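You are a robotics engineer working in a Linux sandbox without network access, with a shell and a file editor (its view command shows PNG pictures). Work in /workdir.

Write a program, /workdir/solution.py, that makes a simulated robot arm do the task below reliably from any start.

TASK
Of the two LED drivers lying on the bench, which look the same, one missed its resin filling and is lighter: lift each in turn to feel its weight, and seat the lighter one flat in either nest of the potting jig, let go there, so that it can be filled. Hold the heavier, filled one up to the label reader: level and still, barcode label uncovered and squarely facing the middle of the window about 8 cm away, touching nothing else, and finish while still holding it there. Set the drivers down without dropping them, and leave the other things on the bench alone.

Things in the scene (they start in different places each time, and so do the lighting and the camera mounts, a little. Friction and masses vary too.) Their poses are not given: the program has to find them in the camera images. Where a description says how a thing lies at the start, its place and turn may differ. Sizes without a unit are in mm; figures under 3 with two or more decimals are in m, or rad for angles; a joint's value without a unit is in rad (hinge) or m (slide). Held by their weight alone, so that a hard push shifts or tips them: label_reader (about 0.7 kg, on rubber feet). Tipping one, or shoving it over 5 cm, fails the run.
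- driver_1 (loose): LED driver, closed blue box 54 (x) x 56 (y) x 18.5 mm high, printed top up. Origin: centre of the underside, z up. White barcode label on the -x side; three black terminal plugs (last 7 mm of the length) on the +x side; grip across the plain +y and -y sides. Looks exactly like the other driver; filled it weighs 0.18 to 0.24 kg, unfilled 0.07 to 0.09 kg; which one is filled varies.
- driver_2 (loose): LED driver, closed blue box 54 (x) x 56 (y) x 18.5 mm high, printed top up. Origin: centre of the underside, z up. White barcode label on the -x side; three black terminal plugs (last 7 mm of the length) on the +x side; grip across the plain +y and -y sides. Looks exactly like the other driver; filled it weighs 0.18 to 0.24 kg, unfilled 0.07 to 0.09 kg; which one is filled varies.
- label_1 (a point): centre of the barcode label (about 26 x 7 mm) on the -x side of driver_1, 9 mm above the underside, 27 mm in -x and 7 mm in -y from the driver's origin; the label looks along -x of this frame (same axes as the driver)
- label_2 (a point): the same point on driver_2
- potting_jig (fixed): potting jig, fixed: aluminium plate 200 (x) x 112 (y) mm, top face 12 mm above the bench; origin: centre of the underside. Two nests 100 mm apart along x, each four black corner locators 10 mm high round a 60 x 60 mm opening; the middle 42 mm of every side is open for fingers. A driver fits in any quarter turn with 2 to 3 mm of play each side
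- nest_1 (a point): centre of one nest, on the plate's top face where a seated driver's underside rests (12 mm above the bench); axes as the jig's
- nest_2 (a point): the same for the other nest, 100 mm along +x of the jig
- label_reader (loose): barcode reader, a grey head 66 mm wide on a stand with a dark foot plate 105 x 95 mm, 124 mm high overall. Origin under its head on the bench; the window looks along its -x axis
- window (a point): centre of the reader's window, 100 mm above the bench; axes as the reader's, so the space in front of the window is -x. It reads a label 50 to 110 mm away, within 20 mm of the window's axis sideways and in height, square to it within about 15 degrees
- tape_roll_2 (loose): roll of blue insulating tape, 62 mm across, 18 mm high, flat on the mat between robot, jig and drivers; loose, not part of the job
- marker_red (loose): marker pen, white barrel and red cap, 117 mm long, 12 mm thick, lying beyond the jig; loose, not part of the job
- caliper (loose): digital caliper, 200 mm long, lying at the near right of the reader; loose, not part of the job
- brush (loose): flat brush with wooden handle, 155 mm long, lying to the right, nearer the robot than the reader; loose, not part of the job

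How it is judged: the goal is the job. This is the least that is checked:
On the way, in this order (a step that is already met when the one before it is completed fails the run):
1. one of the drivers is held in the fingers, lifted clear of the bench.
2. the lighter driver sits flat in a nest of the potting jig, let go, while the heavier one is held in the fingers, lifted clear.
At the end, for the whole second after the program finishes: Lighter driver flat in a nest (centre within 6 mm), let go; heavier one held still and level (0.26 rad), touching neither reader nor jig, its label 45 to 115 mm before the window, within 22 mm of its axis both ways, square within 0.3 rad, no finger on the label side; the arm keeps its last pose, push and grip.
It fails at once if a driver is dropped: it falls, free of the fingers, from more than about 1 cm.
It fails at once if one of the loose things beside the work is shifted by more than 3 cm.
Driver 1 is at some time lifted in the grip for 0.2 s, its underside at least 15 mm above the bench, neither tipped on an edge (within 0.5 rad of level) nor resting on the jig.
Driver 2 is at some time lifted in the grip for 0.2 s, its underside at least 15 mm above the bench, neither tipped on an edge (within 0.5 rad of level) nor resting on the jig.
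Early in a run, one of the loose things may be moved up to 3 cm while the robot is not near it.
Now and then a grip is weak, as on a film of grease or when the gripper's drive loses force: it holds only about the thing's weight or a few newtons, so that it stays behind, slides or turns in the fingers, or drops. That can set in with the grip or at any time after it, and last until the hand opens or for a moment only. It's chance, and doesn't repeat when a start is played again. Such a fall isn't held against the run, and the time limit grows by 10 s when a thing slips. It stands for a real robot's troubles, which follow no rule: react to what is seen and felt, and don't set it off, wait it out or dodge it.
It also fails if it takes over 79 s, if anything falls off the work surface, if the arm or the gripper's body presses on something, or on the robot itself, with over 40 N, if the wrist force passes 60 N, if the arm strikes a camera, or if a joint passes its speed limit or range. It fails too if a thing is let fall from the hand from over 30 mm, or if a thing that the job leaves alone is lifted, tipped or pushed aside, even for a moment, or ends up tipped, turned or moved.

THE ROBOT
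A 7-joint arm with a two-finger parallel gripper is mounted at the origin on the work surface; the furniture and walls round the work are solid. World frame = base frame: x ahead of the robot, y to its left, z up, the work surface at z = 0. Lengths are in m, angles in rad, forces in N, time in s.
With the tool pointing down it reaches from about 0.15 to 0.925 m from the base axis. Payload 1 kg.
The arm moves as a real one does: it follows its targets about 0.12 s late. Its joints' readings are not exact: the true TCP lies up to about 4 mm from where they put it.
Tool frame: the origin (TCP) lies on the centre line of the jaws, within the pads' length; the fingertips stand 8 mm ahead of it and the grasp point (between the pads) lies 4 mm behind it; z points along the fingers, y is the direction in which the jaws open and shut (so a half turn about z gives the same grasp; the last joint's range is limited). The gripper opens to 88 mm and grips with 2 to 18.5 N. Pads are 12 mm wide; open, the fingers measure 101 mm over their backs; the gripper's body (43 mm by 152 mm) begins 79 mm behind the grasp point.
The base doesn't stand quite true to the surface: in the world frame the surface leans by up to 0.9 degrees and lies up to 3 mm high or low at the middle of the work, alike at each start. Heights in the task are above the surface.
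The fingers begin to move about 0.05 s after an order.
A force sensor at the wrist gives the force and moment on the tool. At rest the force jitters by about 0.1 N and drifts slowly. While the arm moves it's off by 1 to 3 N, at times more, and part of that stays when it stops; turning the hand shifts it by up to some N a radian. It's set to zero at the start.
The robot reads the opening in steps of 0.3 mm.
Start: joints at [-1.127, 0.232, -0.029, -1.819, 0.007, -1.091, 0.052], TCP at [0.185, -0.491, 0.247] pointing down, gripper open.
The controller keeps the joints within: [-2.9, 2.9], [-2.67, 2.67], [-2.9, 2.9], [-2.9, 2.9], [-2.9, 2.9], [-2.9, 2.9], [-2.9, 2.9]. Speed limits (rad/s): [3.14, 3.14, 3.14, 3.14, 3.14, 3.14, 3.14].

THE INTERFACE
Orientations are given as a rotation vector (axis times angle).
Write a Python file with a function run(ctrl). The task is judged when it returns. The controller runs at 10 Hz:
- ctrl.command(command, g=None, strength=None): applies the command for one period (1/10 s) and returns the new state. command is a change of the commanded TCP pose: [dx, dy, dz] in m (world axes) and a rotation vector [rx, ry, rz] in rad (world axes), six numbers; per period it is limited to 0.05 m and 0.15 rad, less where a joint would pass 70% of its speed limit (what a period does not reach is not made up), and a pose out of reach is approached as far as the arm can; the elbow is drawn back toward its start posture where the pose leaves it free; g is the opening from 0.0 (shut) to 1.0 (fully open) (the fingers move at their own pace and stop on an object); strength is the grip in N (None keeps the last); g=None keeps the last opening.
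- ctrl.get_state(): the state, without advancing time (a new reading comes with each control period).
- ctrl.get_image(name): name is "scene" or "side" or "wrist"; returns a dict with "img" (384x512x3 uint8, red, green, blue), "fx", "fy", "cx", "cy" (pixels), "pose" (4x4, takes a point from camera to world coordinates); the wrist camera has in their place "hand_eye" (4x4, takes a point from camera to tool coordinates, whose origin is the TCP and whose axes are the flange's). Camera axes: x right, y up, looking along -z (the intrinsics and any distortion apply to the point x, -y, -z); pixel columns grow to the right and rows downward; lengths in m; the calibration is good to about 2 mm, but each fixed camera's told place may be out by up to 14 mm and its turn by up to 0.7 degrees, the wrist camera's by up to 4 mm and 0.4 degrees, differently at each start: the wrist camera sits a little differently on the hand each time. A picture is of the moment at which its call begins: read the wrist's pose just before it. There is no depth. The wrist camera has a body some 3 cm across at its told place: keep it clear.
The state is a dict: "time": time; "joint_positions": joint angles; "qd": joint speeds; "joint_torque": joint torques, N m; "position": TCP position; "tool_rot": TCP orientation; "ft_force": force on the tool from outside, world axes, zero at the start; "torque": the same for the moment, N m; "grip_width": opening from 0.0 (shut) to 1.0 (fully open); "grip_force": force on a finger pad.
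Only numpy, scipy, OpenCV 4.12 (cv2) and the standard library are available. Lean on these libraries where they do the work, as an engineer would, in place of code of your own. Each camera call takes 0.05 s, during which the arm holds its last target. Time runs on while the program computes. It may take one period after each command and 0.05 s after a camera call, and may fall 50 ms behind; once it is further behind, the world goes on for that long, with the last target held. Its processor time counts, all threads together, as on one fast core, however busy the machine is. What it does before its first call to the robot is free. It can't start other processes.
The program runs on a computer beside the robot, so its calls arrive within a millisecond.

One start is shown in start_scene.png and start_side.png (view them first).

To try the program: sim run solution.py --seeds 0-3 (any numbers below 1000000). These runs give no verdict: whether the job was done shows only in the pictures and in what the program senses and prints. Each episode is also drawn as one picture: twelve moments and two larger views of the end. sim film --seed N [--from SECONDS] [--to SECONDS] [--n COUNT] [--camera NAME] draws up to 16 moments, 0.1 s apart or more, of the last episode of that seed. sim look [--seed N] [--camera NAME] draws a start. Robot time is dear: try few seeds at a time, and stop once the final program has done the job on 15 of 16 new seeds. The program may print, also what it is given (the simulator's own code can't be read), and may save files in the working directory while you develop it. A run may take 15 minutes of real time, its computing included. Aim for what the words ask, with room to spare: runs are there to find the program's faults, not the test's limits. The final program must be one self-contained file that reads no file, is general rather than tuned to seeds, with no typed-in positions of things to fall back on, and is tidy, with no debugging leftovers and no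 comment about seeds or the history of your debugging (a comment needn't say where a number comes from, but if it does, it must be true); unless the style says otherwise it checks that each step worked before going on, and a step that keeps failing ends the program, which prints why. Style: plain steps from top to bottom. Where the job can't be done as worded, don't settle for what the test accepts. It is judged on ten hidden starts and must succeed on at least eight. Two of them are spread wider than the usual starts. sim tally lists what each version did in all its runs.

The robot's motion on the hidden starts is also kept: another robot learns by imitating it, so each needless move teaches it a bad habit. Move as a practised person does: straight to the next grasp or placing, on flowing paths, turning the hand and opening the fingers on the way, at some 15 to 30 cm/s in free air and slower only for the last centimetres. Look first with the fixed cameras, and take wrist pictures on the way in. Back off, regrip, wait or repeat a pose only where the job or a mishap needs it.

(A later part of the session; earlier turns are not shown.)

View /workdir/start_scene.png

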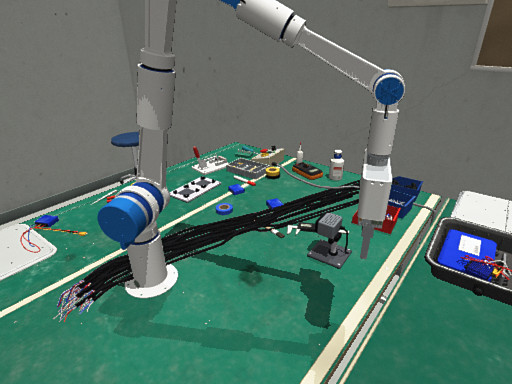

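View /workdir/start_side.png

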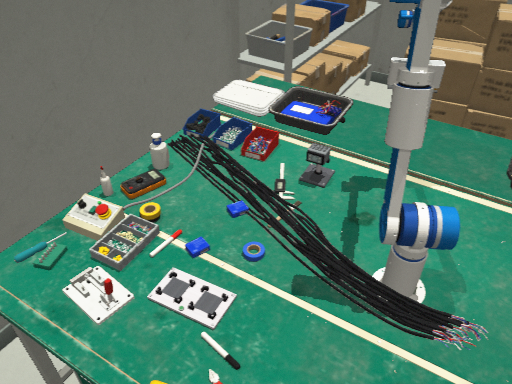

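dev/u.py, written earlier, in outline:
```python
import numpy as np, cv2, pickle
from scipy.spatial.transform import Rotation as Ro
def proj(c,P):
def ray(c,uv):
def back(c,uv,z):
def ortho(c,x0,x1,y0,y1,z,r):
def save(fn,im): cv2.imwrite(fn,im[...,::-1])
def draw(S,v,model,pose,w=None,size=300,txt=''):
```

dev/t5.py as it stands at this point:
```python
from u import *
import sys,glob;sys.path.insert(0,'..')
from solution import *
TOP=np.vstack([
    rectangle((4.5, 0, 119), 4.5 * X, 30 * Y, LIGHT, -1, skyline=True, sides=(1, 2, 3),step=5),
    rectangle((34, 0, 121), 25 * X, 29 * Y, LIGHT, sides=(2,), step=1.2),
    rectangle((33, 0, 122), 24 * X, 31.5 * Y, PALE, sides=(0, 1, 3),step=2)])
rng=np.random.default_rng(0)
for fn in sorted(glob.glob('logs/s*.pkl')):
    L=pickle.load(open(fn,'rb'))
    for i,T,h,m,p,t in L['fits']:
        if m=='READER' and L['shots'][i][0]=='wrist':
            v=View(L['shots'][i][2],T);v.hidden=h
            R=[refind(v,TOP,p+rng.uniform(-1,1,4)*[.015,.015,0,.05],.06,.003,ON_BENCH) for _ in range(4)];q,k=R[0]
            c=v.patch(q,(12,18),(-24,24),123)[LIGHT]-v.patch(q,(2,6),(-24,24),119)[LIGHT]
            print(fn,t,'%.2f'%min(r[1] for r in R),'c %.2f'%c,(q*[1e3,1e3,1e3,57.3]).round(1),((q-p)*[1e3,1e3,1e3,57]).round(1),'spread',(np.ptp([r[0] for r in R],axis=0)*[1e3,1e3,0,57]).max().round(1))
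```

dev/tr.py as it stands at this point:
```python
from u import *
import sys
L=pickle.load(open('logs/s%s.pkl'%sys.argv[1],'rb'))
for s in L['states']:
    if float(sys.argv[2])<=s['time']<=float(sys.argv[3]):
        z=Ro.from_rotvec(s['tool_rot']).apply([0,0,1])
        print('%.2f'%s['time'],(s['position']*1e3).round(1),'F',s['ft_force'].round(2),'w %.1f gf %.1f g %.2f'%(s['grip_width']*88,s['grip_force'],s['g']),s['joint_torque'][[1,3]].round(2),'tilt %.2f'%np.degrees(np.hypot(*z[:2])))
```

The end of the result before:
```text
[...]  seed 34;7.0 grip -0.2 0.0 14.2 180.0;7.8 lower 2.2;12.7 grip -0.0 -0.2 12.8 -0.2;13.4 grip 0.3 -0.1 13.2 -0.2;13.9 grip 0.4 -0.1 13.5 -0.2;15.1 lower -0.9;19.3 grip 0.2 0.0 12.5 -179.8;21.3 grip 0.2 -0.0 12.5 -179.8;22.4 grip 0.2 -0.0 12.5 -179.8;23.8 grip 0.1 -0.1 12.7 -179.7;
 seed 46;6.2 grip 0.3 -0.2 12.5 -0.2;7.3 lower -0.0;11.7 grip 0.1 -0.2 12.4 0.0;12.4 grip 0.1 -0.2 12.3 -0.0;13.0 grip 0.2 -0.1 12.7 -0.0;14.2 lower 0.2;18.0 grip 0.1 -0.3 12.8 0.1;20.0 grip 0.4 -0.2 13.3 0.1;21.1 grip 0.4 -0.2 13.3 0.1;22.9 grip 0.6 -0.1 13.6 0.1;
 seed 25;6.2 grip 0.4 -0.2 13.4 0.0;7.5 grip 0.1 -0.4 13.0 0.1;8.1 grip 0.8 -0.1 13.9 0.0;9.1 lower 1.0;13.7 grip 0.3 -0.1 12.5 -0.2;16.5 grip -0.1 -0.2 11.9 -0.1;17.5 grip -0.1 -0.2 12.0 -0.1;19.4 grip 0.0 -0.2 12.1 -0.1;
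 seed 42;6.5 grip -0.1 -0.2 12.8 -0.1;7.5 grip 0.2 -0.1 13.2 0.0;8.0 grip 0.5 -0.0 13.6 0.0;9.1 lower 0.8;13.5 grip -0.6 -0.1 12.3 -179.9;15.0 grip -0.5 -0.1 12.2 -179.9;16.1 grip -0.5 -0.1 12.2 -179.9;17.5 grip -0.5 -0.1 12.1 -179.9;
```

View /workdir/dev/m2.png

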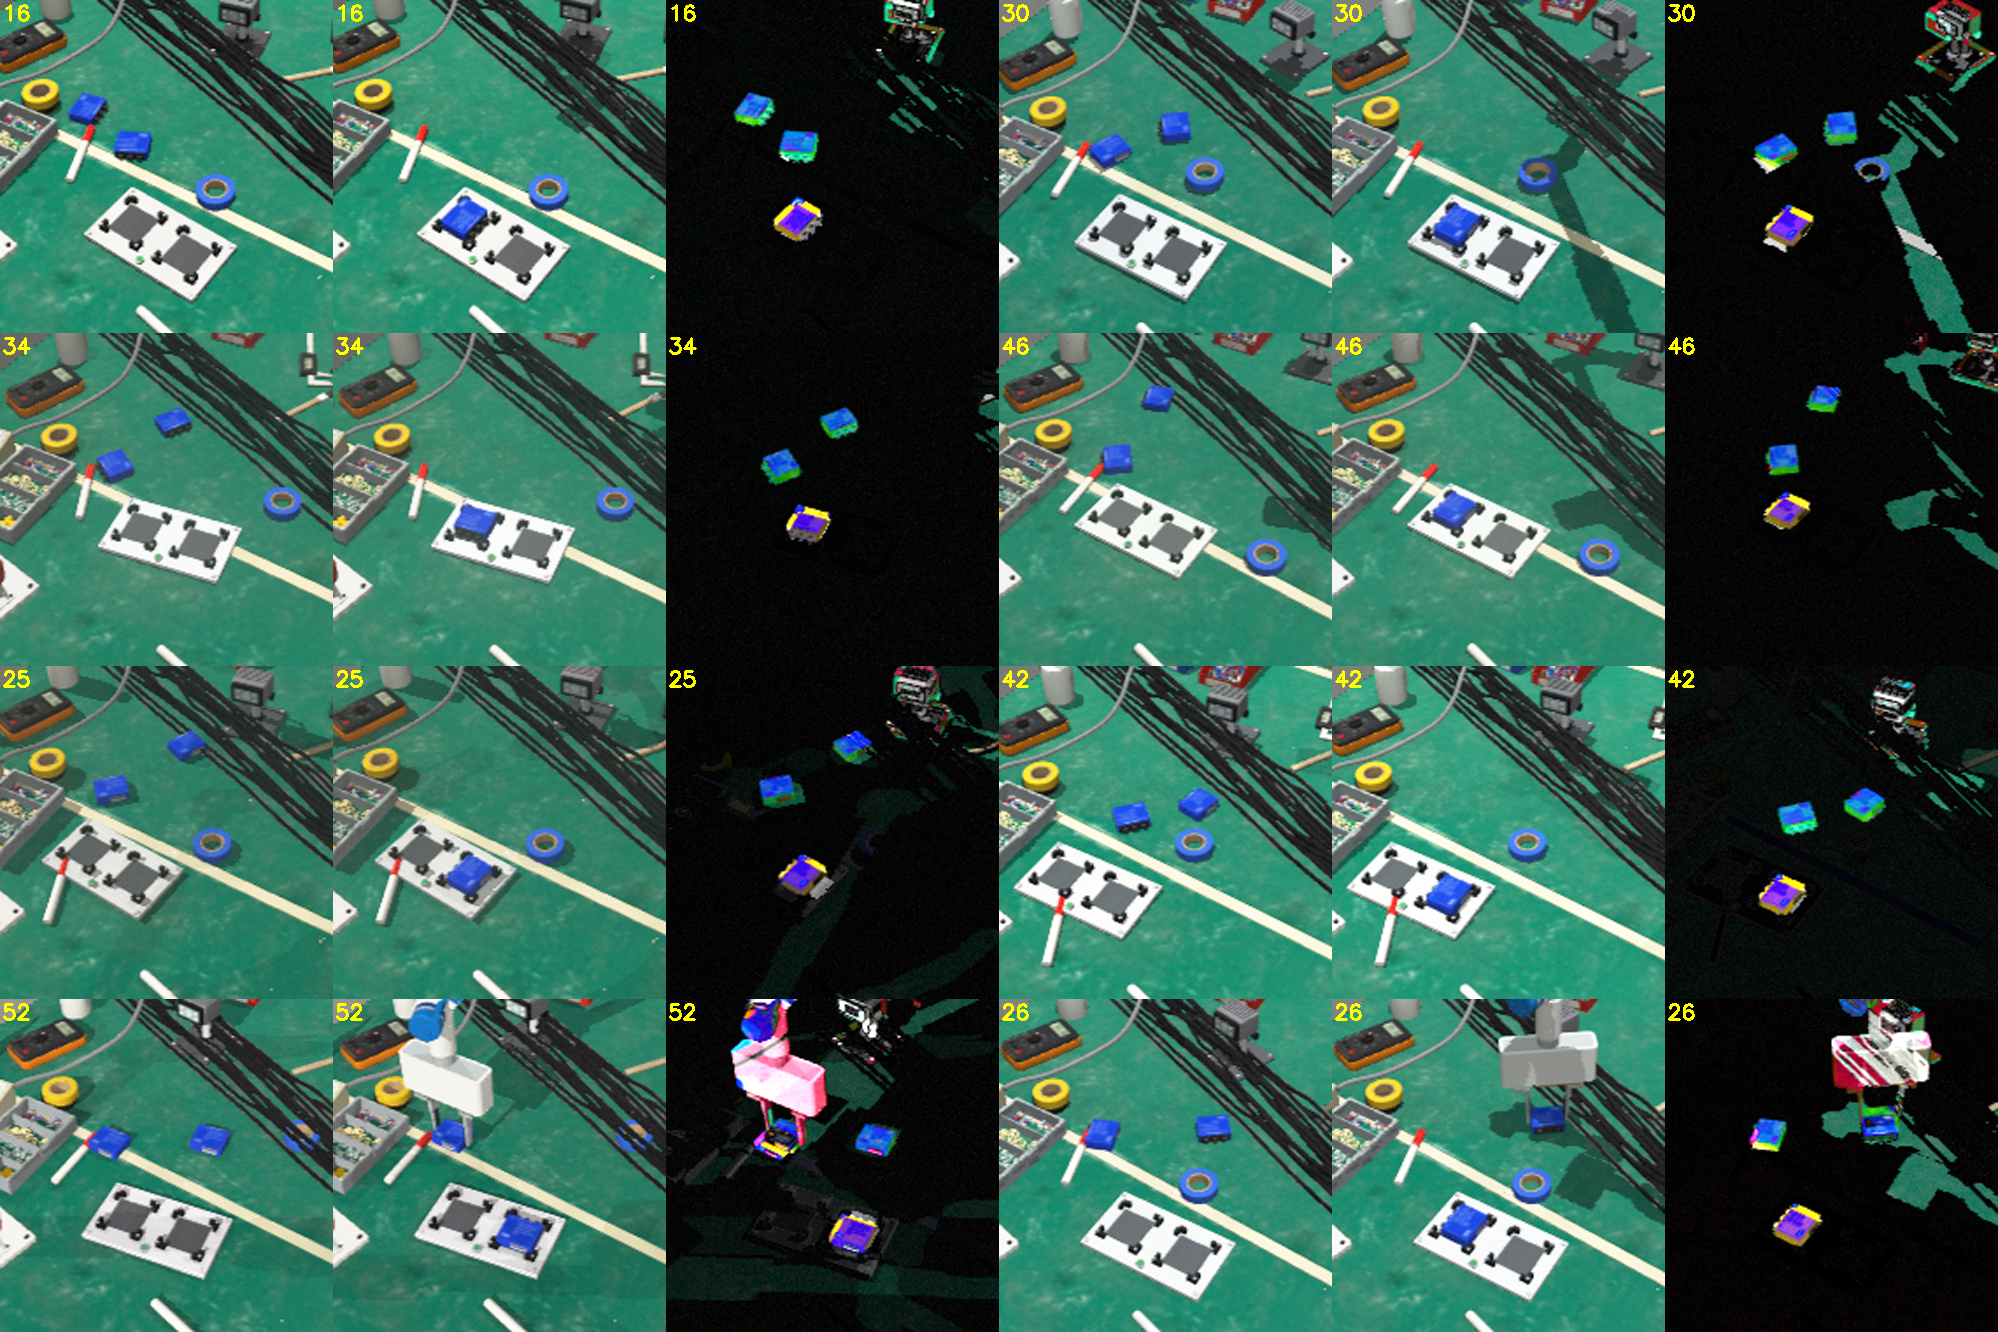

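```bash
cd /workdir/dev; cat > pl.py <<'E'
from u import *
import glob,sys
for fn in sorted(glob.glob('logs/s*.pkl')):
    L=pickle.load(open(fn,'rb'));print(fn[6:-4],[(e.split()[0],e.split()[-1]) for e in L['ev'] if 'side READER' in e and float(e.split()[0])>4])
im=np.full((900,1800,3),255,np.uint8)
for k,s in enumerate(sys.argv[1:]):
    S=pickle.load(open('logs/s%s.pkl'%s,'rb'))['states'];t=np.array([x['time'] for x in S]);p=np.array([x['position'] for x in S]);v=np.linalg.norm(np.diff(p,axis=0),axis=1)/np.diff(t)
    for y,c in ((v,(255,0,0)),(p[1:,2],(0,0,255)),(np.array([x['grip_width']*.088 for x in S[1:]]),(0,150,0)),(v*0,(0,0,0))):
        cv2.polylines(im,[np.c_[t[1:]*80,295+300*k-y*950].astype(np.int32)],False,c,1)
save('m.png',im)
E
python3 pl.py 16 25 46; sed -n '1,45p;255,800p' ../solution.py; awk 'length>120' ../solution.py
```

View /workdir/dev/m.png

```text
0 [('6.3', '0.89'), ('9.8', '0.90'), ('13.5', '0.91')]
1 [('6.7', '0.91'), ('10.2', '0.55'), ('14.1', '0.92')]
10 [('11.6', '1.00'), ('14.5', '1.00'), ('17.6', '1.00')]
11 [('6.6', '0.93'), ('9.6', '0.97'), ('18.8', '0.97')]
12 [('11.9', '0.99'), ('23.4', '0.99'), ('27.7', '0.99'), ('34.4', '0.64')]
13 [('6.5', '0.94'), ('21.4', '0.95'), ('25.8', '0.94'), ('32.3', '0.56')]
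14 [('8.4', '0.45'), ('17.5', '0.88'), ('21.7', '0.99'), ('28.3', '0.41')]
16 [('12.8', '0.98'), ('16.1', '0.99'), ('19.0', '0.99')]
2 [('16.3', '0.85'), ('19.3', '0.81'), ('22.8', '0.84')]
20 [('6.8', '0.98'), ('9.8', '0.98'), ('14.7', '0.98')]
24 [('13.7', '0.96'), ('16.8', '0.96'), ('20.6', '0.91')]
25 [('6.2', '0.99'), ('9.6', '0.97'), ('13.7', '0.97')]
26 [('13.3', '0.83'), ('16.8', '0.66'), ('19.9', '0.43')]
3 [('6.2', '0.35'), ('9.4', '0.93'), ('13.7', '0.93')]
30 [('6.2', '0.97'), ('9.4', '0.98'), ('19.7', '0.98')]
33 [('9.1', '0.49'), ('13.1', '0.82'), ('18.0', '0.73')]
34 [('12.7', '0.90'), ('15.6', '0.95'), ('19.3', '0.87')]
4 [('11.7', '0.38'), ('14.7', '0.91'), ('17.8', '0.95')]
42 [('6.5', '0.52'), ('9.6', '0.95'), ('13.5', '0.95')]
46 [('11.7', '0.91'), ('14.7', '0.91'), ('18.0', '0.90')]
5 [('6.6', '0.86'), ('10.4', '0.90'), ('14.4', '0.89')]
52 [('7.0', '0.41'), ('10.2', '0.92'), ('20.5', '0.91')]
6 [('6.8', '0.79'), ('10.6', '0.67'), ('14.7', '0.78')]
62 [('8.9', '0.97'), ('12.3', '0.55'), ('16.4', '0.42')]
7 [('12.4', '0.98'), ('15.3', '0.98'), ('18.2', '0.97')]
8 [('11.9', '0.96'), ('14.8', '0.93'), ('18.3', '0.78')]
9 [('11.8', '0.91'), ('14.6', '0.91'), ('18.0', '0.30')]
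"""Weigh two LED drivers, seat the lighter in the potting jig, show the heavier to the label reader.

A pose is the array (x, y, z, yaw) in the world. Things are found by matching models of their
edges to the pictures: roughly with the fixed cameras, then finely with the wrist camera.
"""
from collections import deque
from dataclasses import dataclass, field

import cv2
import numpy as np
from scipy.spatial.transform import Rotation

cv2.setNumThreads(1)

MM = 0.001
X, Y, Z = np.eye(3)

PERIOD = 0.1
FAST, BRISK, SLOW, CAREFUL, CREEP = 0.26, 0.14, 0.06, 0.035, 0.012      # m/s
TURN_RATE = 1.4                 # rad/s
MAX_TWIST = 2.2                 # of the hand against the arm's bearing
MAX_OPENING, OPENING, NARROW_OPENING, MIN_HELD_WIDTH = 0.088, 0.070, 0.063, 0.044
FIRM, GENTLE = 18.5, 12.0       # N of grip, for carrying and for seating
TOUCH, BUMP = 3.0, 6.0          # N: a driver stands; something is in the way
TRIES = 4

GRASP_HEIGHT = 0.012            # TCP above a driver's underside
LOWEST_BENCH = -0.005           # a driver that seems to lie lower is misjudged
LIFT = 0.04
MAX_PITCH = 0.1                 # of a driver in the fingers
PLUG_LENGTH = 0.007
LABEL = np.array([-0.0235, -0.007, 0.009])              # from below the middle of the blue body
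SURELY_UNFILLED = 1.25          # N; unfilled is at most 0.9 N, filled at least 1.75 N
READ_DISTANCE, WINDOW_HEIGHT = 0.08, 0.1
READER_BERTH = 0.12             # kept between the TCP and the middle of the reader's head

PRINT_SEEN = 0.15
ON_BENCH, FREE = (0.02, 0.02, 0.0003, 0.3), (0.02, 0.02, 0.01, 0.3)     # slack of a fit


# ---------------------------------------------------------------- poses

def wrap(angle, period=2 * np.pi):
    return (angle + period / 2) % period - period / 2



@dataclass
class Driver:
    pose: np.ndarray            # where it lies, or lay last
    covered: bool               # cables hide part of it
    known: bool = False         # the pose is exact: it was seen clearly, or the hand put it there
    weight: float = None
    home: np.ndarray = None     # where to set it down again
    clutter: np.ndarray = field(default_factory=lambda: np.zeros((0, 3)))      # points on things beside it


def eroded(mask, size):
    return cv2.erode(mask.astype(np.uint8), np.ones((size, size), np.uint8))


def find_anywhere(name, view, model, mask, anchor, yaws):
    """The model's best pose within the arm's reach that has its `anchor` point (mm) in the mask."""
    places = view.points(mask, anchor[2] * MM) * [1, 1, 0]
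    places = places[(places[:, 0] > 0.15) & (apart(places, (0, 0)) < 0.85)]
    sparse = model[::2].copy()
    sparse[:, :2] -= np.float32(anchor[:2]) * MM
    poses = search(view, sparse, places, yaws, 1.8) if len(places) else []
    matches = [(None, 0.0)]
    while len(poses) and len(matches) < 6:
        guess = offset(poses[0], -anchor[0] * MM, -anchor[1] * MM)
        matches.append(refind(view, model, guess, 0.012, 0.002, ON_BENCH))
        poses = poses[apart(poses, poses[0]) > 0.04]
    pose, quality = max(matches, key=lambda match: match[1])
    if quality < 0.55:
        raise Failure(f"the {name} is not to be seen")
    return pose


def find_jig(view):
    nest_floor = eroded((view.channels[..., GREY] > 1.3) & (view.image.max(2) < 170), 7)
    near_plate = cv2.blur((view.image.min(2) > 130).astype(np.float32), (45, 45)) > 0.1
    yaws = np.radians(np.arange(-90, 90, 4))
    return find_anywhere("jig", view, JIG, nest_floor * near_plate, (50, 0, 12), yaws)


def find_reader(view):
    """Look for a grey head with a black bezel just below it, its window turned to the camera."""
    grey = eroded((view.channels[..., GREY] > 1.4) & (view.image.max(2) > 60), 5)
    light = cv2.blur(view.channels[..., LIGHT], (3, 3))
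    darkest_below = cv2.erode(view.channels[..., LIGHT], np.ones((9, 5), np.uint8), anchor=(2, 0))
    yaws = np.arctan2(-view.pose[1, 2], -view.pose[0, 2]) + np.radians(np.arange(-80, 81, 10))
    return find_anywhere("reader", view, READER, grey * (light - darkest_below > 0.4), (33, 0, 123), yaws)


def blue_boxes(view, centre, radius, cell, turn):
    """Poses (up to a half turn) at which a driver explains the blue near `centre`, best first.

    In a top view with cells of `cell` mm, a driver's outline must hold blue, must hold no other
    colour and must have no more blue round it. Black says nothing: it may be a cable on top.
    Each pose comes with the share of the outline that is blue.
    """
    centre = np.r_[centre[:3], 0]
    ticks = np.arange(-radius / MM - 45, radius / MM + 45, cell)
    points = lattice(centre, ticks, ticks, 18).reshape(len(ticks), len(ticks), 3)
    values, seen = view.read(view.project(points))
    blue = (values[..., BLUE] > 0.7) & seen
    blue = cv2.morphologyEx(blue.astype(np.float32), cv2.MORPH_CLOSE, np.ones((3, 3)))
    black = (values[..., GREY] > 1.25) & (values[..., LIGHT] < np.log(95))
    evidence = blue - 2 * (1 - blue) * (seen & ~black & (values[..., BLUE] < 0.3))
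    half = int(45 / cell)
    yaws, scores = np.radians(np.arange(-90, 90, turn)), []
    for yaw in yaws:
        corners = view.project(lattice(offset(centre, yaw=yaw), (-23, 23), (-28, 28), (2, 18)))
        outline = (view.on_plane(corners, points[0, 0, 2]) - centre[:3])[:, :2] / (cell * MM) + half
        shape = np.zeros((2 * half + 1, 2 * half + 1), np.float32)
        cv2.fillConvexPoly(shape, cv2.convexHull(np.int32(outline * 16)), 1, shift=4)
        scores.append(cv2.filter2D(evidence + blue, -1, shape))
    all_blue = cv2.boxFilter(blue, -1, shape.shape, normalize=False)
    best = (np.max(scores, 0) - all_blue) / shape.sum()
    best = cv2.GaussianBlur(best, (0, 0), 1) * (apart(points, centre) < radius)
    while best.max() > 0.03:
        at = np.unravel_index(best.argmax(), best.shape)
        yaw = yaws[np.argmax([score[at] for score in scores])]
        yield np.r_[points[at][:2], centre[2], yaw], blue[apart(points, points[at]) < 0.024].mean()
        best[apart(points, points[at]) < 0.055] = 0


def fit_driver(view, guess, slack):
    """Fit a driver; the print on its top tells which quarter turn it lies in.

    Returns the pose, the fit's quality and how plainly the print was seen.
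    """
    def print_contrast(pose):
        text, rating, blank = (view.patch(pose, xs, ys, 18.5)[GREY] for xs, ys in
                               [((-6, 11), (-19, -8)), ((-17, -11), (11, 22)), ((-7, 11), (12, 22))])
        return text + rating - 2 * blank

    turns = [np.r_[offset(guess, yaw=k * np.pi / 2), guess[4:]] for k in range(4)]
    pose, quality = fit(view, DRIVER, max(turns, key=print_contrast), slack, (10, 6, 3, 2))
    return pose, quality, print_contrast(pose)


def refind(view, model, guess, radius, step, slack):
    """Search round a guess in steps of `step`, then fit."""
    step_pixels = step * view.lens[0, 0] / np.linalg.norm(view.pose[:3, 3] - guess[:3] - model[:, :3].mean(0))
    step_yaw = min(0.1, 2 * step / abs(model[:, :2]).max())
    yaws = guess[3] + step_yaw * np.arange(-2, 3)
    pose = search(view, model[::2], grid(guess, radius, step), yaws, max(1.4, step_pixels))[0]
    return fit(view, model, pose, slack, np.ceil(max(2, 1.3 * step_pixels) * np.array([1, 0.6, 0.3, 0.3])))


# ---------------------------------------------------------------- the arm

def twist(hand):
    """The hand's yaw against the arm's bearing, which is what the last joint has to turn."""
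    return wrap(hand[3] - np.arctan2(hand[1], hand[0]))


def unwound(hand):
    """The same pose with the yaw that the last joint can get to."""
    return np.r_[hand[:3], np.arctan2(hand[1], hand[0]) + twist(hand)]


class Arm:
    """Moves the hand, pointing down, along straight legs that a running mean blends together.

    move() returns while the hand is still under way, so that one leg flows into the next.
    """

    def __init__(self, ctrl):
        self.ctrl = ctrl
        self.state = ctrl.get_state()
        self.goal = self.pose
        self.trail = deque([self.goal] * 4, maxlen=4)
        self.opening, self.strength = MAX_OPENING, FIRM
        self.grip = None                # the hand's pose in the axes of the driver it holds
        self.camera_error = np.zeros(3)
        self.sent = self.state["position"], self.rotation

    @property
    def rotation(self):
        return Rotation.from_rotvec(self.state["tool_rot"])

    @property
    def pose(self):
        ahead = self.rotation.apply(X)
        return np.r_[self.state["position"], np.arctan2(ahead[1], ahead[0])]

    @property
    def width(self):
        return self.state["grip_width"] * MAX_OPENING

    @property
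    def grips_weakly(self):
        return self.state["grip_force"] < self.strength / 2

    def held_at(self, hand):
        """The held driver's pose when the hand has this one."""
        return offset(hand, *relative(np.zeros(4), self.grip))

    def tick(self):
        self.trail.append(self.goal)
        target = np.mean(self.trail, 0)
        rotation = Rotation.from_euler("xz", [np.pi, target[3]])
        change = np.r_[target[:3] - self.sent[0], (rotation * self.sent[1].inv()).as_rotvec()]
        self.state = self.ctrl.command(change, self.opening / MAX_OPENING, self.strength)
        self.sent = target[:3], rotation
        if self.grip is not None and self.width < MIN_HELD_WIDTH:
            self.grip = None
            raise Mishap("the driver slipped out of the fingers")

    def move(self, goal, speed=FAST, stop_force=None):
        """Head for a pose. Returns False if an upward force beyond `stop_force` stopped the hand."""
        start, leg = self.goal, unwound(goal) - self.goal
        turn = max(abs(leg[3]), abs(twist(goal) - twist(start)))
        ticks = max(round(np.linalg.norm(leg[:3]) / speed / PERIOD), int(turn / TURN_RATE / PERIOD) + 1)
        for k in range(1, ticks + 1):
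            self.goal = start + leg * k / ticks
            self.tick()
            if stop_force is not None and self.state["ft_force"][2] > stop_force:
                self.goal = np.r_[self.sent[0][:2], self.pose[2], self.goal[3]]
                self.trail.extend([self.goal] * len(self.trail))
                return False
        return True

    def settle(self, ticks=4):
        for _ in range(ticks):
            self.tick()

    def feel(self, ticks):
        """Median upward force on the hand."""
        forces = []
        for _ in range(ticks):
            self.tick()
            forces.append(self.state["ft_force"][2])
        return np.median(forces)

    def side_view(self):
        shot = self.ctrl.get_image("side")
        return View(shot, shot["pose"])

    def wrist_view(self):
        """A wrist picture with the fingers masked out."""
        self.state = self.ctrl.get_state()
        shot = self.ctrl.get_image("wrist")
        tool = np.eye(4)
        tool[:3] = np.c_[self.rotation.as_matrix(), self.state["position"] - self.rotation.apply(self.camera_error)]
        view = View(shot, tool @ shot["hand_eye"])
        pad = self.width / 2 / MM
        for side in (-1, 1):
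            view.hide(lattice(self.pose, (-7, 7), (side * pad, side * (pad + 8)), (-8, 42)))
            view.hide(lattice(self.pose, (-10, 10), (side * (pad + 1), side * (pad + 14)), (25, 70)))
            view.hide(lattice(self.pose, (-12, 12), (side * pad, side * (pad + 50)), (48, 70)))
        return view

    def calibrate_camera(self):
        """The open finger pads show how far the wrist camera sits from its told place."""
        shot = self.ctrl.get_image("wrist")
        view = View(shot, shot["hand_eye"])
        guess = search(view, PADS, grid(np.zeros(3), 0.007, MM), np.zeros(1), 3)[0]
        pose, quality = fit(view, PADS, guess, (0.004, 0.004, 0.004, 0.005))
        if quality > 0.5:
            self.camera_error = pose[:3]


def nearest_turn(pose, period, yaw):
    """The pose turned by whole periods to lie nearest to `yaw`, well inside the last joint's range."""
    options = [unwound(offset(pose, yaw=turn)) for turn in np.arange(0, 2 * np.pi, period)]
    return min((hand for hand in options if abs(twist(hand)) < MAX_TWIST), key=lambda hand: abs(hand[3] - yaw))


def head_of(reader):
    return offset(reader, x=0.03)


def travel(arm, goal, reader):
    """Move through free air, bending the path round the reader's head if that is in the way."""
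    head, line = head_of(reader), np.linspace(arm.goal, unwound(goal), 21)
    gaps = apart(line, head)
    if gaps.min() < min(READER_BERTH, gaps[0], gaps[-1]) - 0.01:
        via = line[gaps.argmin()]
        via[:2] = head[:2] + (via[:2] - head[:2]) * (READER_BERTH + 0.015) / gaps.min()
        arm.move(via)
    arm.move(goal)


def hits_reader(hand, reader, margin=4):
    """Whether the gripper's body, lowered to the bench here, comes within `margin` mm of the reader."""
    body = (tuple(hand[:2] / MM), (43 + 2 * margin, 152 + 2 * margin), np.degrees(hand[3]))
    head = (tuple(head_of(reader)[:2] / MM), (60, 66), np.degrees(reader[3]))
    return cv2.rotatedRectangleIntersection(body, head)[0] != cv2.INTERSECT_NONE


# ---------------------------------------------------------------- steps

@dataclass
class Bench:
    jig: np.ndarray
    reader: np.ndarray
    reader_from_side: np.ndarray        # the same pose as the side camera sees it
    drivers: list
    nests: list                         # x of the usable nests in the jig's axes

    def other(self, driver):
        return self.drivers[self.drivers[0] is driver]


def survey(arm):
    """Find everything roughly with the side camera."""
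    view = arm.side_view()
    jig, reader = find_jig(view), find_reader(view)
    drivers = [Driver(pose, share < 0.85) for pose, share in blue_boxes(view, (jig + reader) / 2, 0.36, 2.5, 10)][:2]
    if len(drivers) < 2:
        raise Failure("two drivers are not to be seen")
    # A covered driver goes first, because it is seen properly only in the hand; else the nearer one.
    drivers.sort(key=lambda driver: (not driver.covered, apart(driver.pose, reader)))
    # If the marker's red cap lies on the jig, only the nest further from it is used.
    nests, cap = [-0.05, 0.05], view.points(view.red, 0.02)
    cap = cap[within(cap, jig, 0.1, 0.056)]
    if len(cap):
        nests = [max(nests, key=lambda x: apart(cap, offset(jig, x=x)).min())]
    return Bench(jig, reader, reader, drivers, nests)


def watch_reader(arm, bench):
    """Follow the reader with the side camera, in case it is nudged. Returns whether it has moved."""
    pose, quality = refind(arm.side_view(), READER, bench.reader_from_side, 0.036, 0.003, ON_BENCH)
    moved = quality > 0.7 and apart(pose, bench.reader_from_side) > 0.004
    if moved:
        bench.reader = bench.reader + pose - bench.reader_from_side
        bench.reader_from_side = pose
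    return moved


def pass_over_reader(arm, bench):
    """Measure the reader with the wrist camera on the way to the first driver."""
    head = head_of(bench.reader)
    grasp = nearest_turn(bench.drivers[0].pose, np.pi, arm.goal[3] / 2)
    share = apart(head, arm.goal) / (apart(head, arm.goal) + apart(head, grasp))
    yaw = arm.goal[3] + share * (grasp[3] - arm.goal[3])
    share = min(1.0, READER_BERTH / apart(head, grasp))
    beyond = np.r_[head[:2] + share * (grasp - head)[:2], 0.17, yaw + share * (grasp[3] - yaw)]
    above = offset(np.r_[head[:2], 0.23, yaw], x=-0.02)
    arm.move(above)
    for attempt in range(TRIES):
        reader, quality = refind(arm.wrist_view(), READER_TOP, bench.reader, 0.06, 0.003, ON_BENCH)
        arm.move(above + (beyond - above) * (attempt + 1) / 6)
        agreed = quality > 0.5 and abs(reader[3] - bench.reader[3]) < 0.14
        if not watch_reader(arm, bench) and agreed:
            break
    else:
        raise Failure("the wrist camera does not find the reader")

    # The side camera errs alike, only less, for the things nearer to it.
    error = (reader - bench.reader_from_side) * [1, 1, 0, 0]
    bench.reader, bench.jig = reader, bench.jig + 0.6 * error
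    for driver in bench.drivers:
        driver.pose = driver.pose + 0.8 * error
    arm.move(beyond + error)


def clutter_round(view, pose):
    """Points on the red, white and blue things beside a driver."""
    cap = view.points(eroded(view.red, 3), pose[2] + 0.008)
    white = (view.channels[..., GREY] > 1.8) & (view.image.min(2) > 80)
    view.hide(lattice(pose, (-25, 32), (-30, 30), (0, 19)))
    others = cv2.morphologyEx(np.uint8(white | (view.channels[..., BLUE] > 0.7)), cv2.MORPH_OPEN, np.ones((9, 9)))
    points = np.vstack([cap, view.points(others, pose[2] + 0.008)])
    return points[apart(points, pose) < 0.1]


def look_at_driver(arm, bench, driver, slow=False):
    """Update a lying driver's pose from the wrist camera."""
    view = arm.wrist_view()
    found = (pose for pose, _ in blue_boxes(view, driver.pose, 0.06, 1.25, 5))
    rough = next((pose for pose in found if apart(pose, bench.other(driver).pose) > 0.04), None)
    if rough is None:
        if driver.known and driver.covered:
            return
        raise Mishap("the driver is not where it was seen")
    pose, quality, printed = fit_driver(view, rough, FREE)
    driver.covered = quality < 0.6 or printed < PRINT_SEEN
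    if driver.covered:
        if not driver.known or apart(rough, driver.pose) > 0.012:
            driver.pose, driver.known = rough, False
        return
    # Its size in the picture gives its height, but only a sharp picture gives it to the millimetre.
    if not (slow and quality > 0.78) and abs(pose[2] - driver.pose[2]) < 0.011:
        pose[:3] = view.on_plane(view.project(pose[None, :3]), driver.pose[2])[0]
    pose[2] = max(pose[2], LOWEST_BENCH)
    driver.pose, driver.known, driver.clutter = pose, True, clutter_round(view, pose)


def look_in_hand(arm):
    """Measure how the driver sits in the fingers. Returns the view, with the driver masked out."""
    view = arm.wrist_view()
    expected = arm.held_at(arm.pose)
    guess = search(view, DRIVER, grid(expected, 0.02, 0.002), arm.pose[3] + np.array([0, np.pi / 2]), 6)[0]
    pose, quality, printed = fit_driver(view, np.r_[guess, 0], (*FREE, 0.2))
    if quality < 0.6 or printed < PRINT_SEEN:
        raise Mishap("the driver is not seen upright in the fingers")
    arm.grip = relative(arm.pose, pose)
    if abs(pose[4]) > MAX_PITCH or arm.grip[2] > GRASP_HEIGHT + 0.006:
        raise Mishap("the driver has slid in the fingers")
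    view.hide(lattice(pose, (-24, 32), (-29, 29), (0, 19)))
    return view


def grasp_for(arm, bench, driver):
    """The hand's pose and opening: across the plain sides if there is room, else across the other two."""
    options = [(offset(driver.pose, x=x, z=GRASP_HEIGHT, yaw=yaw), opening)
               for x, yaw in [(0, 0), (0.007, 0), (-0.007, 0), (PLUG_LENGTH / 2, np.pi / 2)]
               for opening in (OPENING, NARROW_OPENING)]

    def hindrance(option):
        hand, opening = option
        under_fingers = within(driver.clutter, hand, 0.009, opening / 2 + 0.009)
        return hits_reader(hand, bench.reader), under_fingers.sum() // 3

    grasp, opening = min(options, key=hindrance)
    return nearest_turn(grasp, np.pi, arm.goal[3]), opening


def free_spot(bench, driver, near):
    """The nearest pose to `near` that leaves room for the fingers all round the driver."""
    spots = [np.r_[place, near[3]] for place in sorted(grid(near, 0.04, 0.005), key=lambda p: apart(p, near))]
    return next((spot for spot in spots if (apart(driver.clutter, spot) < 0.048).sum() < 3
                 and not hits_reader(spot, bench.reader, margin=8)), near)


def reach_for(arm, bench, driver):
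    """Bring the open fingers down round the driver, looking at it on the way in."""
    grasp, arm.opening = grasp_for(arm, bench, driver)
    travel(arm, offset(grasp, z=0.075), bench.reader)
    for attempt in range(TRIES):
        look_at_driver(arm, bench, driver)
        before = grasp
        grasp, arm.opening = grasp_for(arm, bench, driver)
        if attempt and driver.known and apart(grasp, before) < 0.005 and abs(grasp[3] - before[3]) < 0.15:
            break
        arm.move(offset(grasp, z=0.045), BRISK)
    if not driver.known:
        arm.opening = MAX_OPENING
    limit = arm.state["ft_force"][2] + BUMP
    free = arm.move(offset(grasp, z=0.022), BRISK if driver.known else SLOW, limit)
    if free and driver.known:
        look_at_driver(arm, bench, driver, slow=True)
        grasp[2] = driver.pose[2] + GRASP_HEIGHT
    if not (free and arm.move(grasp, SLOW if driver.known else CREEP, limit)):
        arm.move(offset(arm.goal, z=0.002), SLOW)


def pick_up(arm, bench, driver):
    """Grip the driver and lift it; the first time, hold it still to feel its weight."""
    reach_for(arm, bench, driver)
    arm.settle(2)
    empty, opening = arm.feel(4 if driver.weight is None else 1), arm.opening
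    for _ in range(TRIES):
        arm.opening, arm.strength = 0.0, FIRM
        arm.settle(4)
        if not arm.grips_weakly:
            break
        print("the grip is weak")
        arm.opening = opening
        arm.settle(3)
    if not MIN_HELD_WIDTH < arm.width < 0.06:
        raise Mishap("the fingers did not get a firm, square grip")

    lifted_from = arm.pose
    arm.grip = relative(lifted_from, driver.pose)
    arm.move(offset(arm.goal, z=LIFT + 0.015 * driver.covered), BRISK)
    weight = driver.weight
    if weight is None:
        arm.settle(4)
        weight = empty - arm.feel(5)
    else:
        arm.settle(3 if driver.covered else 1)
    look_in_hand(arm)
    if arm.grips_weakly:
        raise Mishap("the grip has gone weak")
    if driver.weight is None:
        print(f"lifted a driver of {weight / 9.81:.3f} kg")
        driver.weight, driver.home = weight, free_spot(bench, driver, arm.held_at(lifted_from))
    if apart(arm.grip, (0, 0)) > 0.012:
        raise Mishap("the driver is held too far from its middle")


def lower(arm, rest, speed):
    """Lower the held driver until it is felt to stand. Returns how far above `rest` that was."""
    hand = offset(rest, *arm.grip)
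    hanging = arm.state["ft_force"][2]
    if arm.move(offset(hand, z=0.003), speed, hanging + BUMP):
        arm.move(offset(hand, z=-0.006), CREEP, hanging + TOUCH)
    return arm.pose[2] - hand[2]


def let_go(arm):
    """Open the fingers and draw them up past the driver."""
    arm.grip, arm.opening = None, OPENING
    arm.settle(2)
    arm.move(offset(arm.goal, z=0.045), BRISK)


def put_back(arm, bench, driver):
    """Set the driver down where it lay, or a little aside if the hand needs more room there."""
    rest = free_spot(bench, driver, driver.pose) if driver.home is None else driver.home
    hand = nearest_turn(offset(rest, *arm.grip), np.pi, arm.goal[3])
    rest = arm.held_at(hand)
    if apart(hand, arm.goal) > 0.005:
        travel(arm, offset(hand, z=LIFT), bench.reader)
    arm.move(offset(hand, z=0.018), BRISK)
    lower(arm, rest, SLOW)
    driver.pose, driver.known = rest, True
    let_go(arm)


def seat(arm, bench, driver):
    """Put the held driver into the nearer nest, let go, and check that it lies there."""
    def seated():
        nest = offset(bench.jig, x=nest_x, z=0.012)
        yaw = nearest_turn(nest, np.pi / 2, arm.goal[3])[3] - arm.grip[3]
        nest[3] = yaw + wrap(nest[3] - yaw, np.pi / 2)
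        return offset(nest, x=-PLUG_LENGTH / 2)

    def hand_above(height):
        return offset(offset(seated(), *arm.grip), z=height)

    nest_x = min(bench.nests, key=lambda x: apart(arm.goal, offset(bench.jig, x=x)))
    travel(arm, hand_above(0.04), bench.reader)
    jig, quality = refind(look_in_hand(arm), JIG, bench.jig, 0.033, 0.003, FREE)
    for _ in range(TRIES):
        if quality > 0.6:
            bench.jig = jig
        arm.move(hand_above(0.018), BRISK)
        arm.settle(3)
        jig, quality = refind(look_in_hand(arm), JIG, bench.jig, 0.026, 0.002, FREE)
        if quality > 0.6 and apart(jig, bench.jig) < 0.003:
            break
    else:
        raise Mishap("the wrist camera does not find the jig")
    bench.jig, arm.strength = jig, GENTLE
    arm.move(hand_above(0.016), SLOW)
    rest = seated()
    if lower(arm, rest, CAREFUL) > 0.007:
        arm.move(offset(arm.goal, z=0.03), BRISK)
        raise Mishap("the driver caught on the nest's corners")
    driver.pose, driver.known = rest, True
    let_go(arm)
    look_at_driver(arm, bench, driver, slow=True)
    if apart(driver.pose, rest) > 0.005 or abs(driver.pose[2] - rest[2]) > 0.005:
        raise Mishap("the driver does not lie flat in the nest")


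def present(arm, bench, driver):
    """Hold the driver's label squarely before the reader's window, and check that it stays there."""
    if driver.weight <= bench.other(driver).weight:
        put_back(arm, bench, driver)
        raise Failure("the second driver is no heavier than the seated one")
    if abs(wrap(arm.grip[3], np.pi)) > 0.3:
        raise Mishap("a finger covers the label")
    watch_reader(arm, bench)
    label = offset(bench.reader, x=-READ_DISTANCE, z=WINDOW_HEIGHT, yaw=np.pi)
    shown = offset(label, *-LABEL)
    travel(arm, offset(shown, *arm.grip), bench.reader)
    arm.settle(7)
    look_in_hand(arm)
    if arm.grips_weakly:
        raise Mishap("the grip has gone weak")
    error = relative(arm.pose, offset(shown, *arm.grip))
    if np.linalg.norm(error[:3]) > 0.008 or abs(error[3]) > 0.1:
        raise Mishap("the label did not end up before the window")


def recover(arm, bench, driver):
    """After a mishap: set the driver down if it is still held, else rise and find where it lies."""
    if arm.grip is not None:
        try:
            return put_back(arm, bench, driver)
        except Mishap as why:
            print(why)
    arm.opening = np.clip(arm.width + 0.008, OPENING, MAX_OPENING)
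    lost_at = arm.pose * [1, 1, 0, 0]
    for height in (0.11, 0.24):
        arm.move(np.r_[lost_at[:2], height, arm.goal[3]], BRISK)
        arm.settle(3)
        for look, radius in (arm.wrist_view, 0.15), (arm.side_view, 0.25):
            for pose, _ in blue_boxes(look(), lost_at, radius, 2.5, 10):
                if apart(pose, bench.other(driver).pose) > 0.04:
                    driver.pose, driver.known = pose, False
                    return
```

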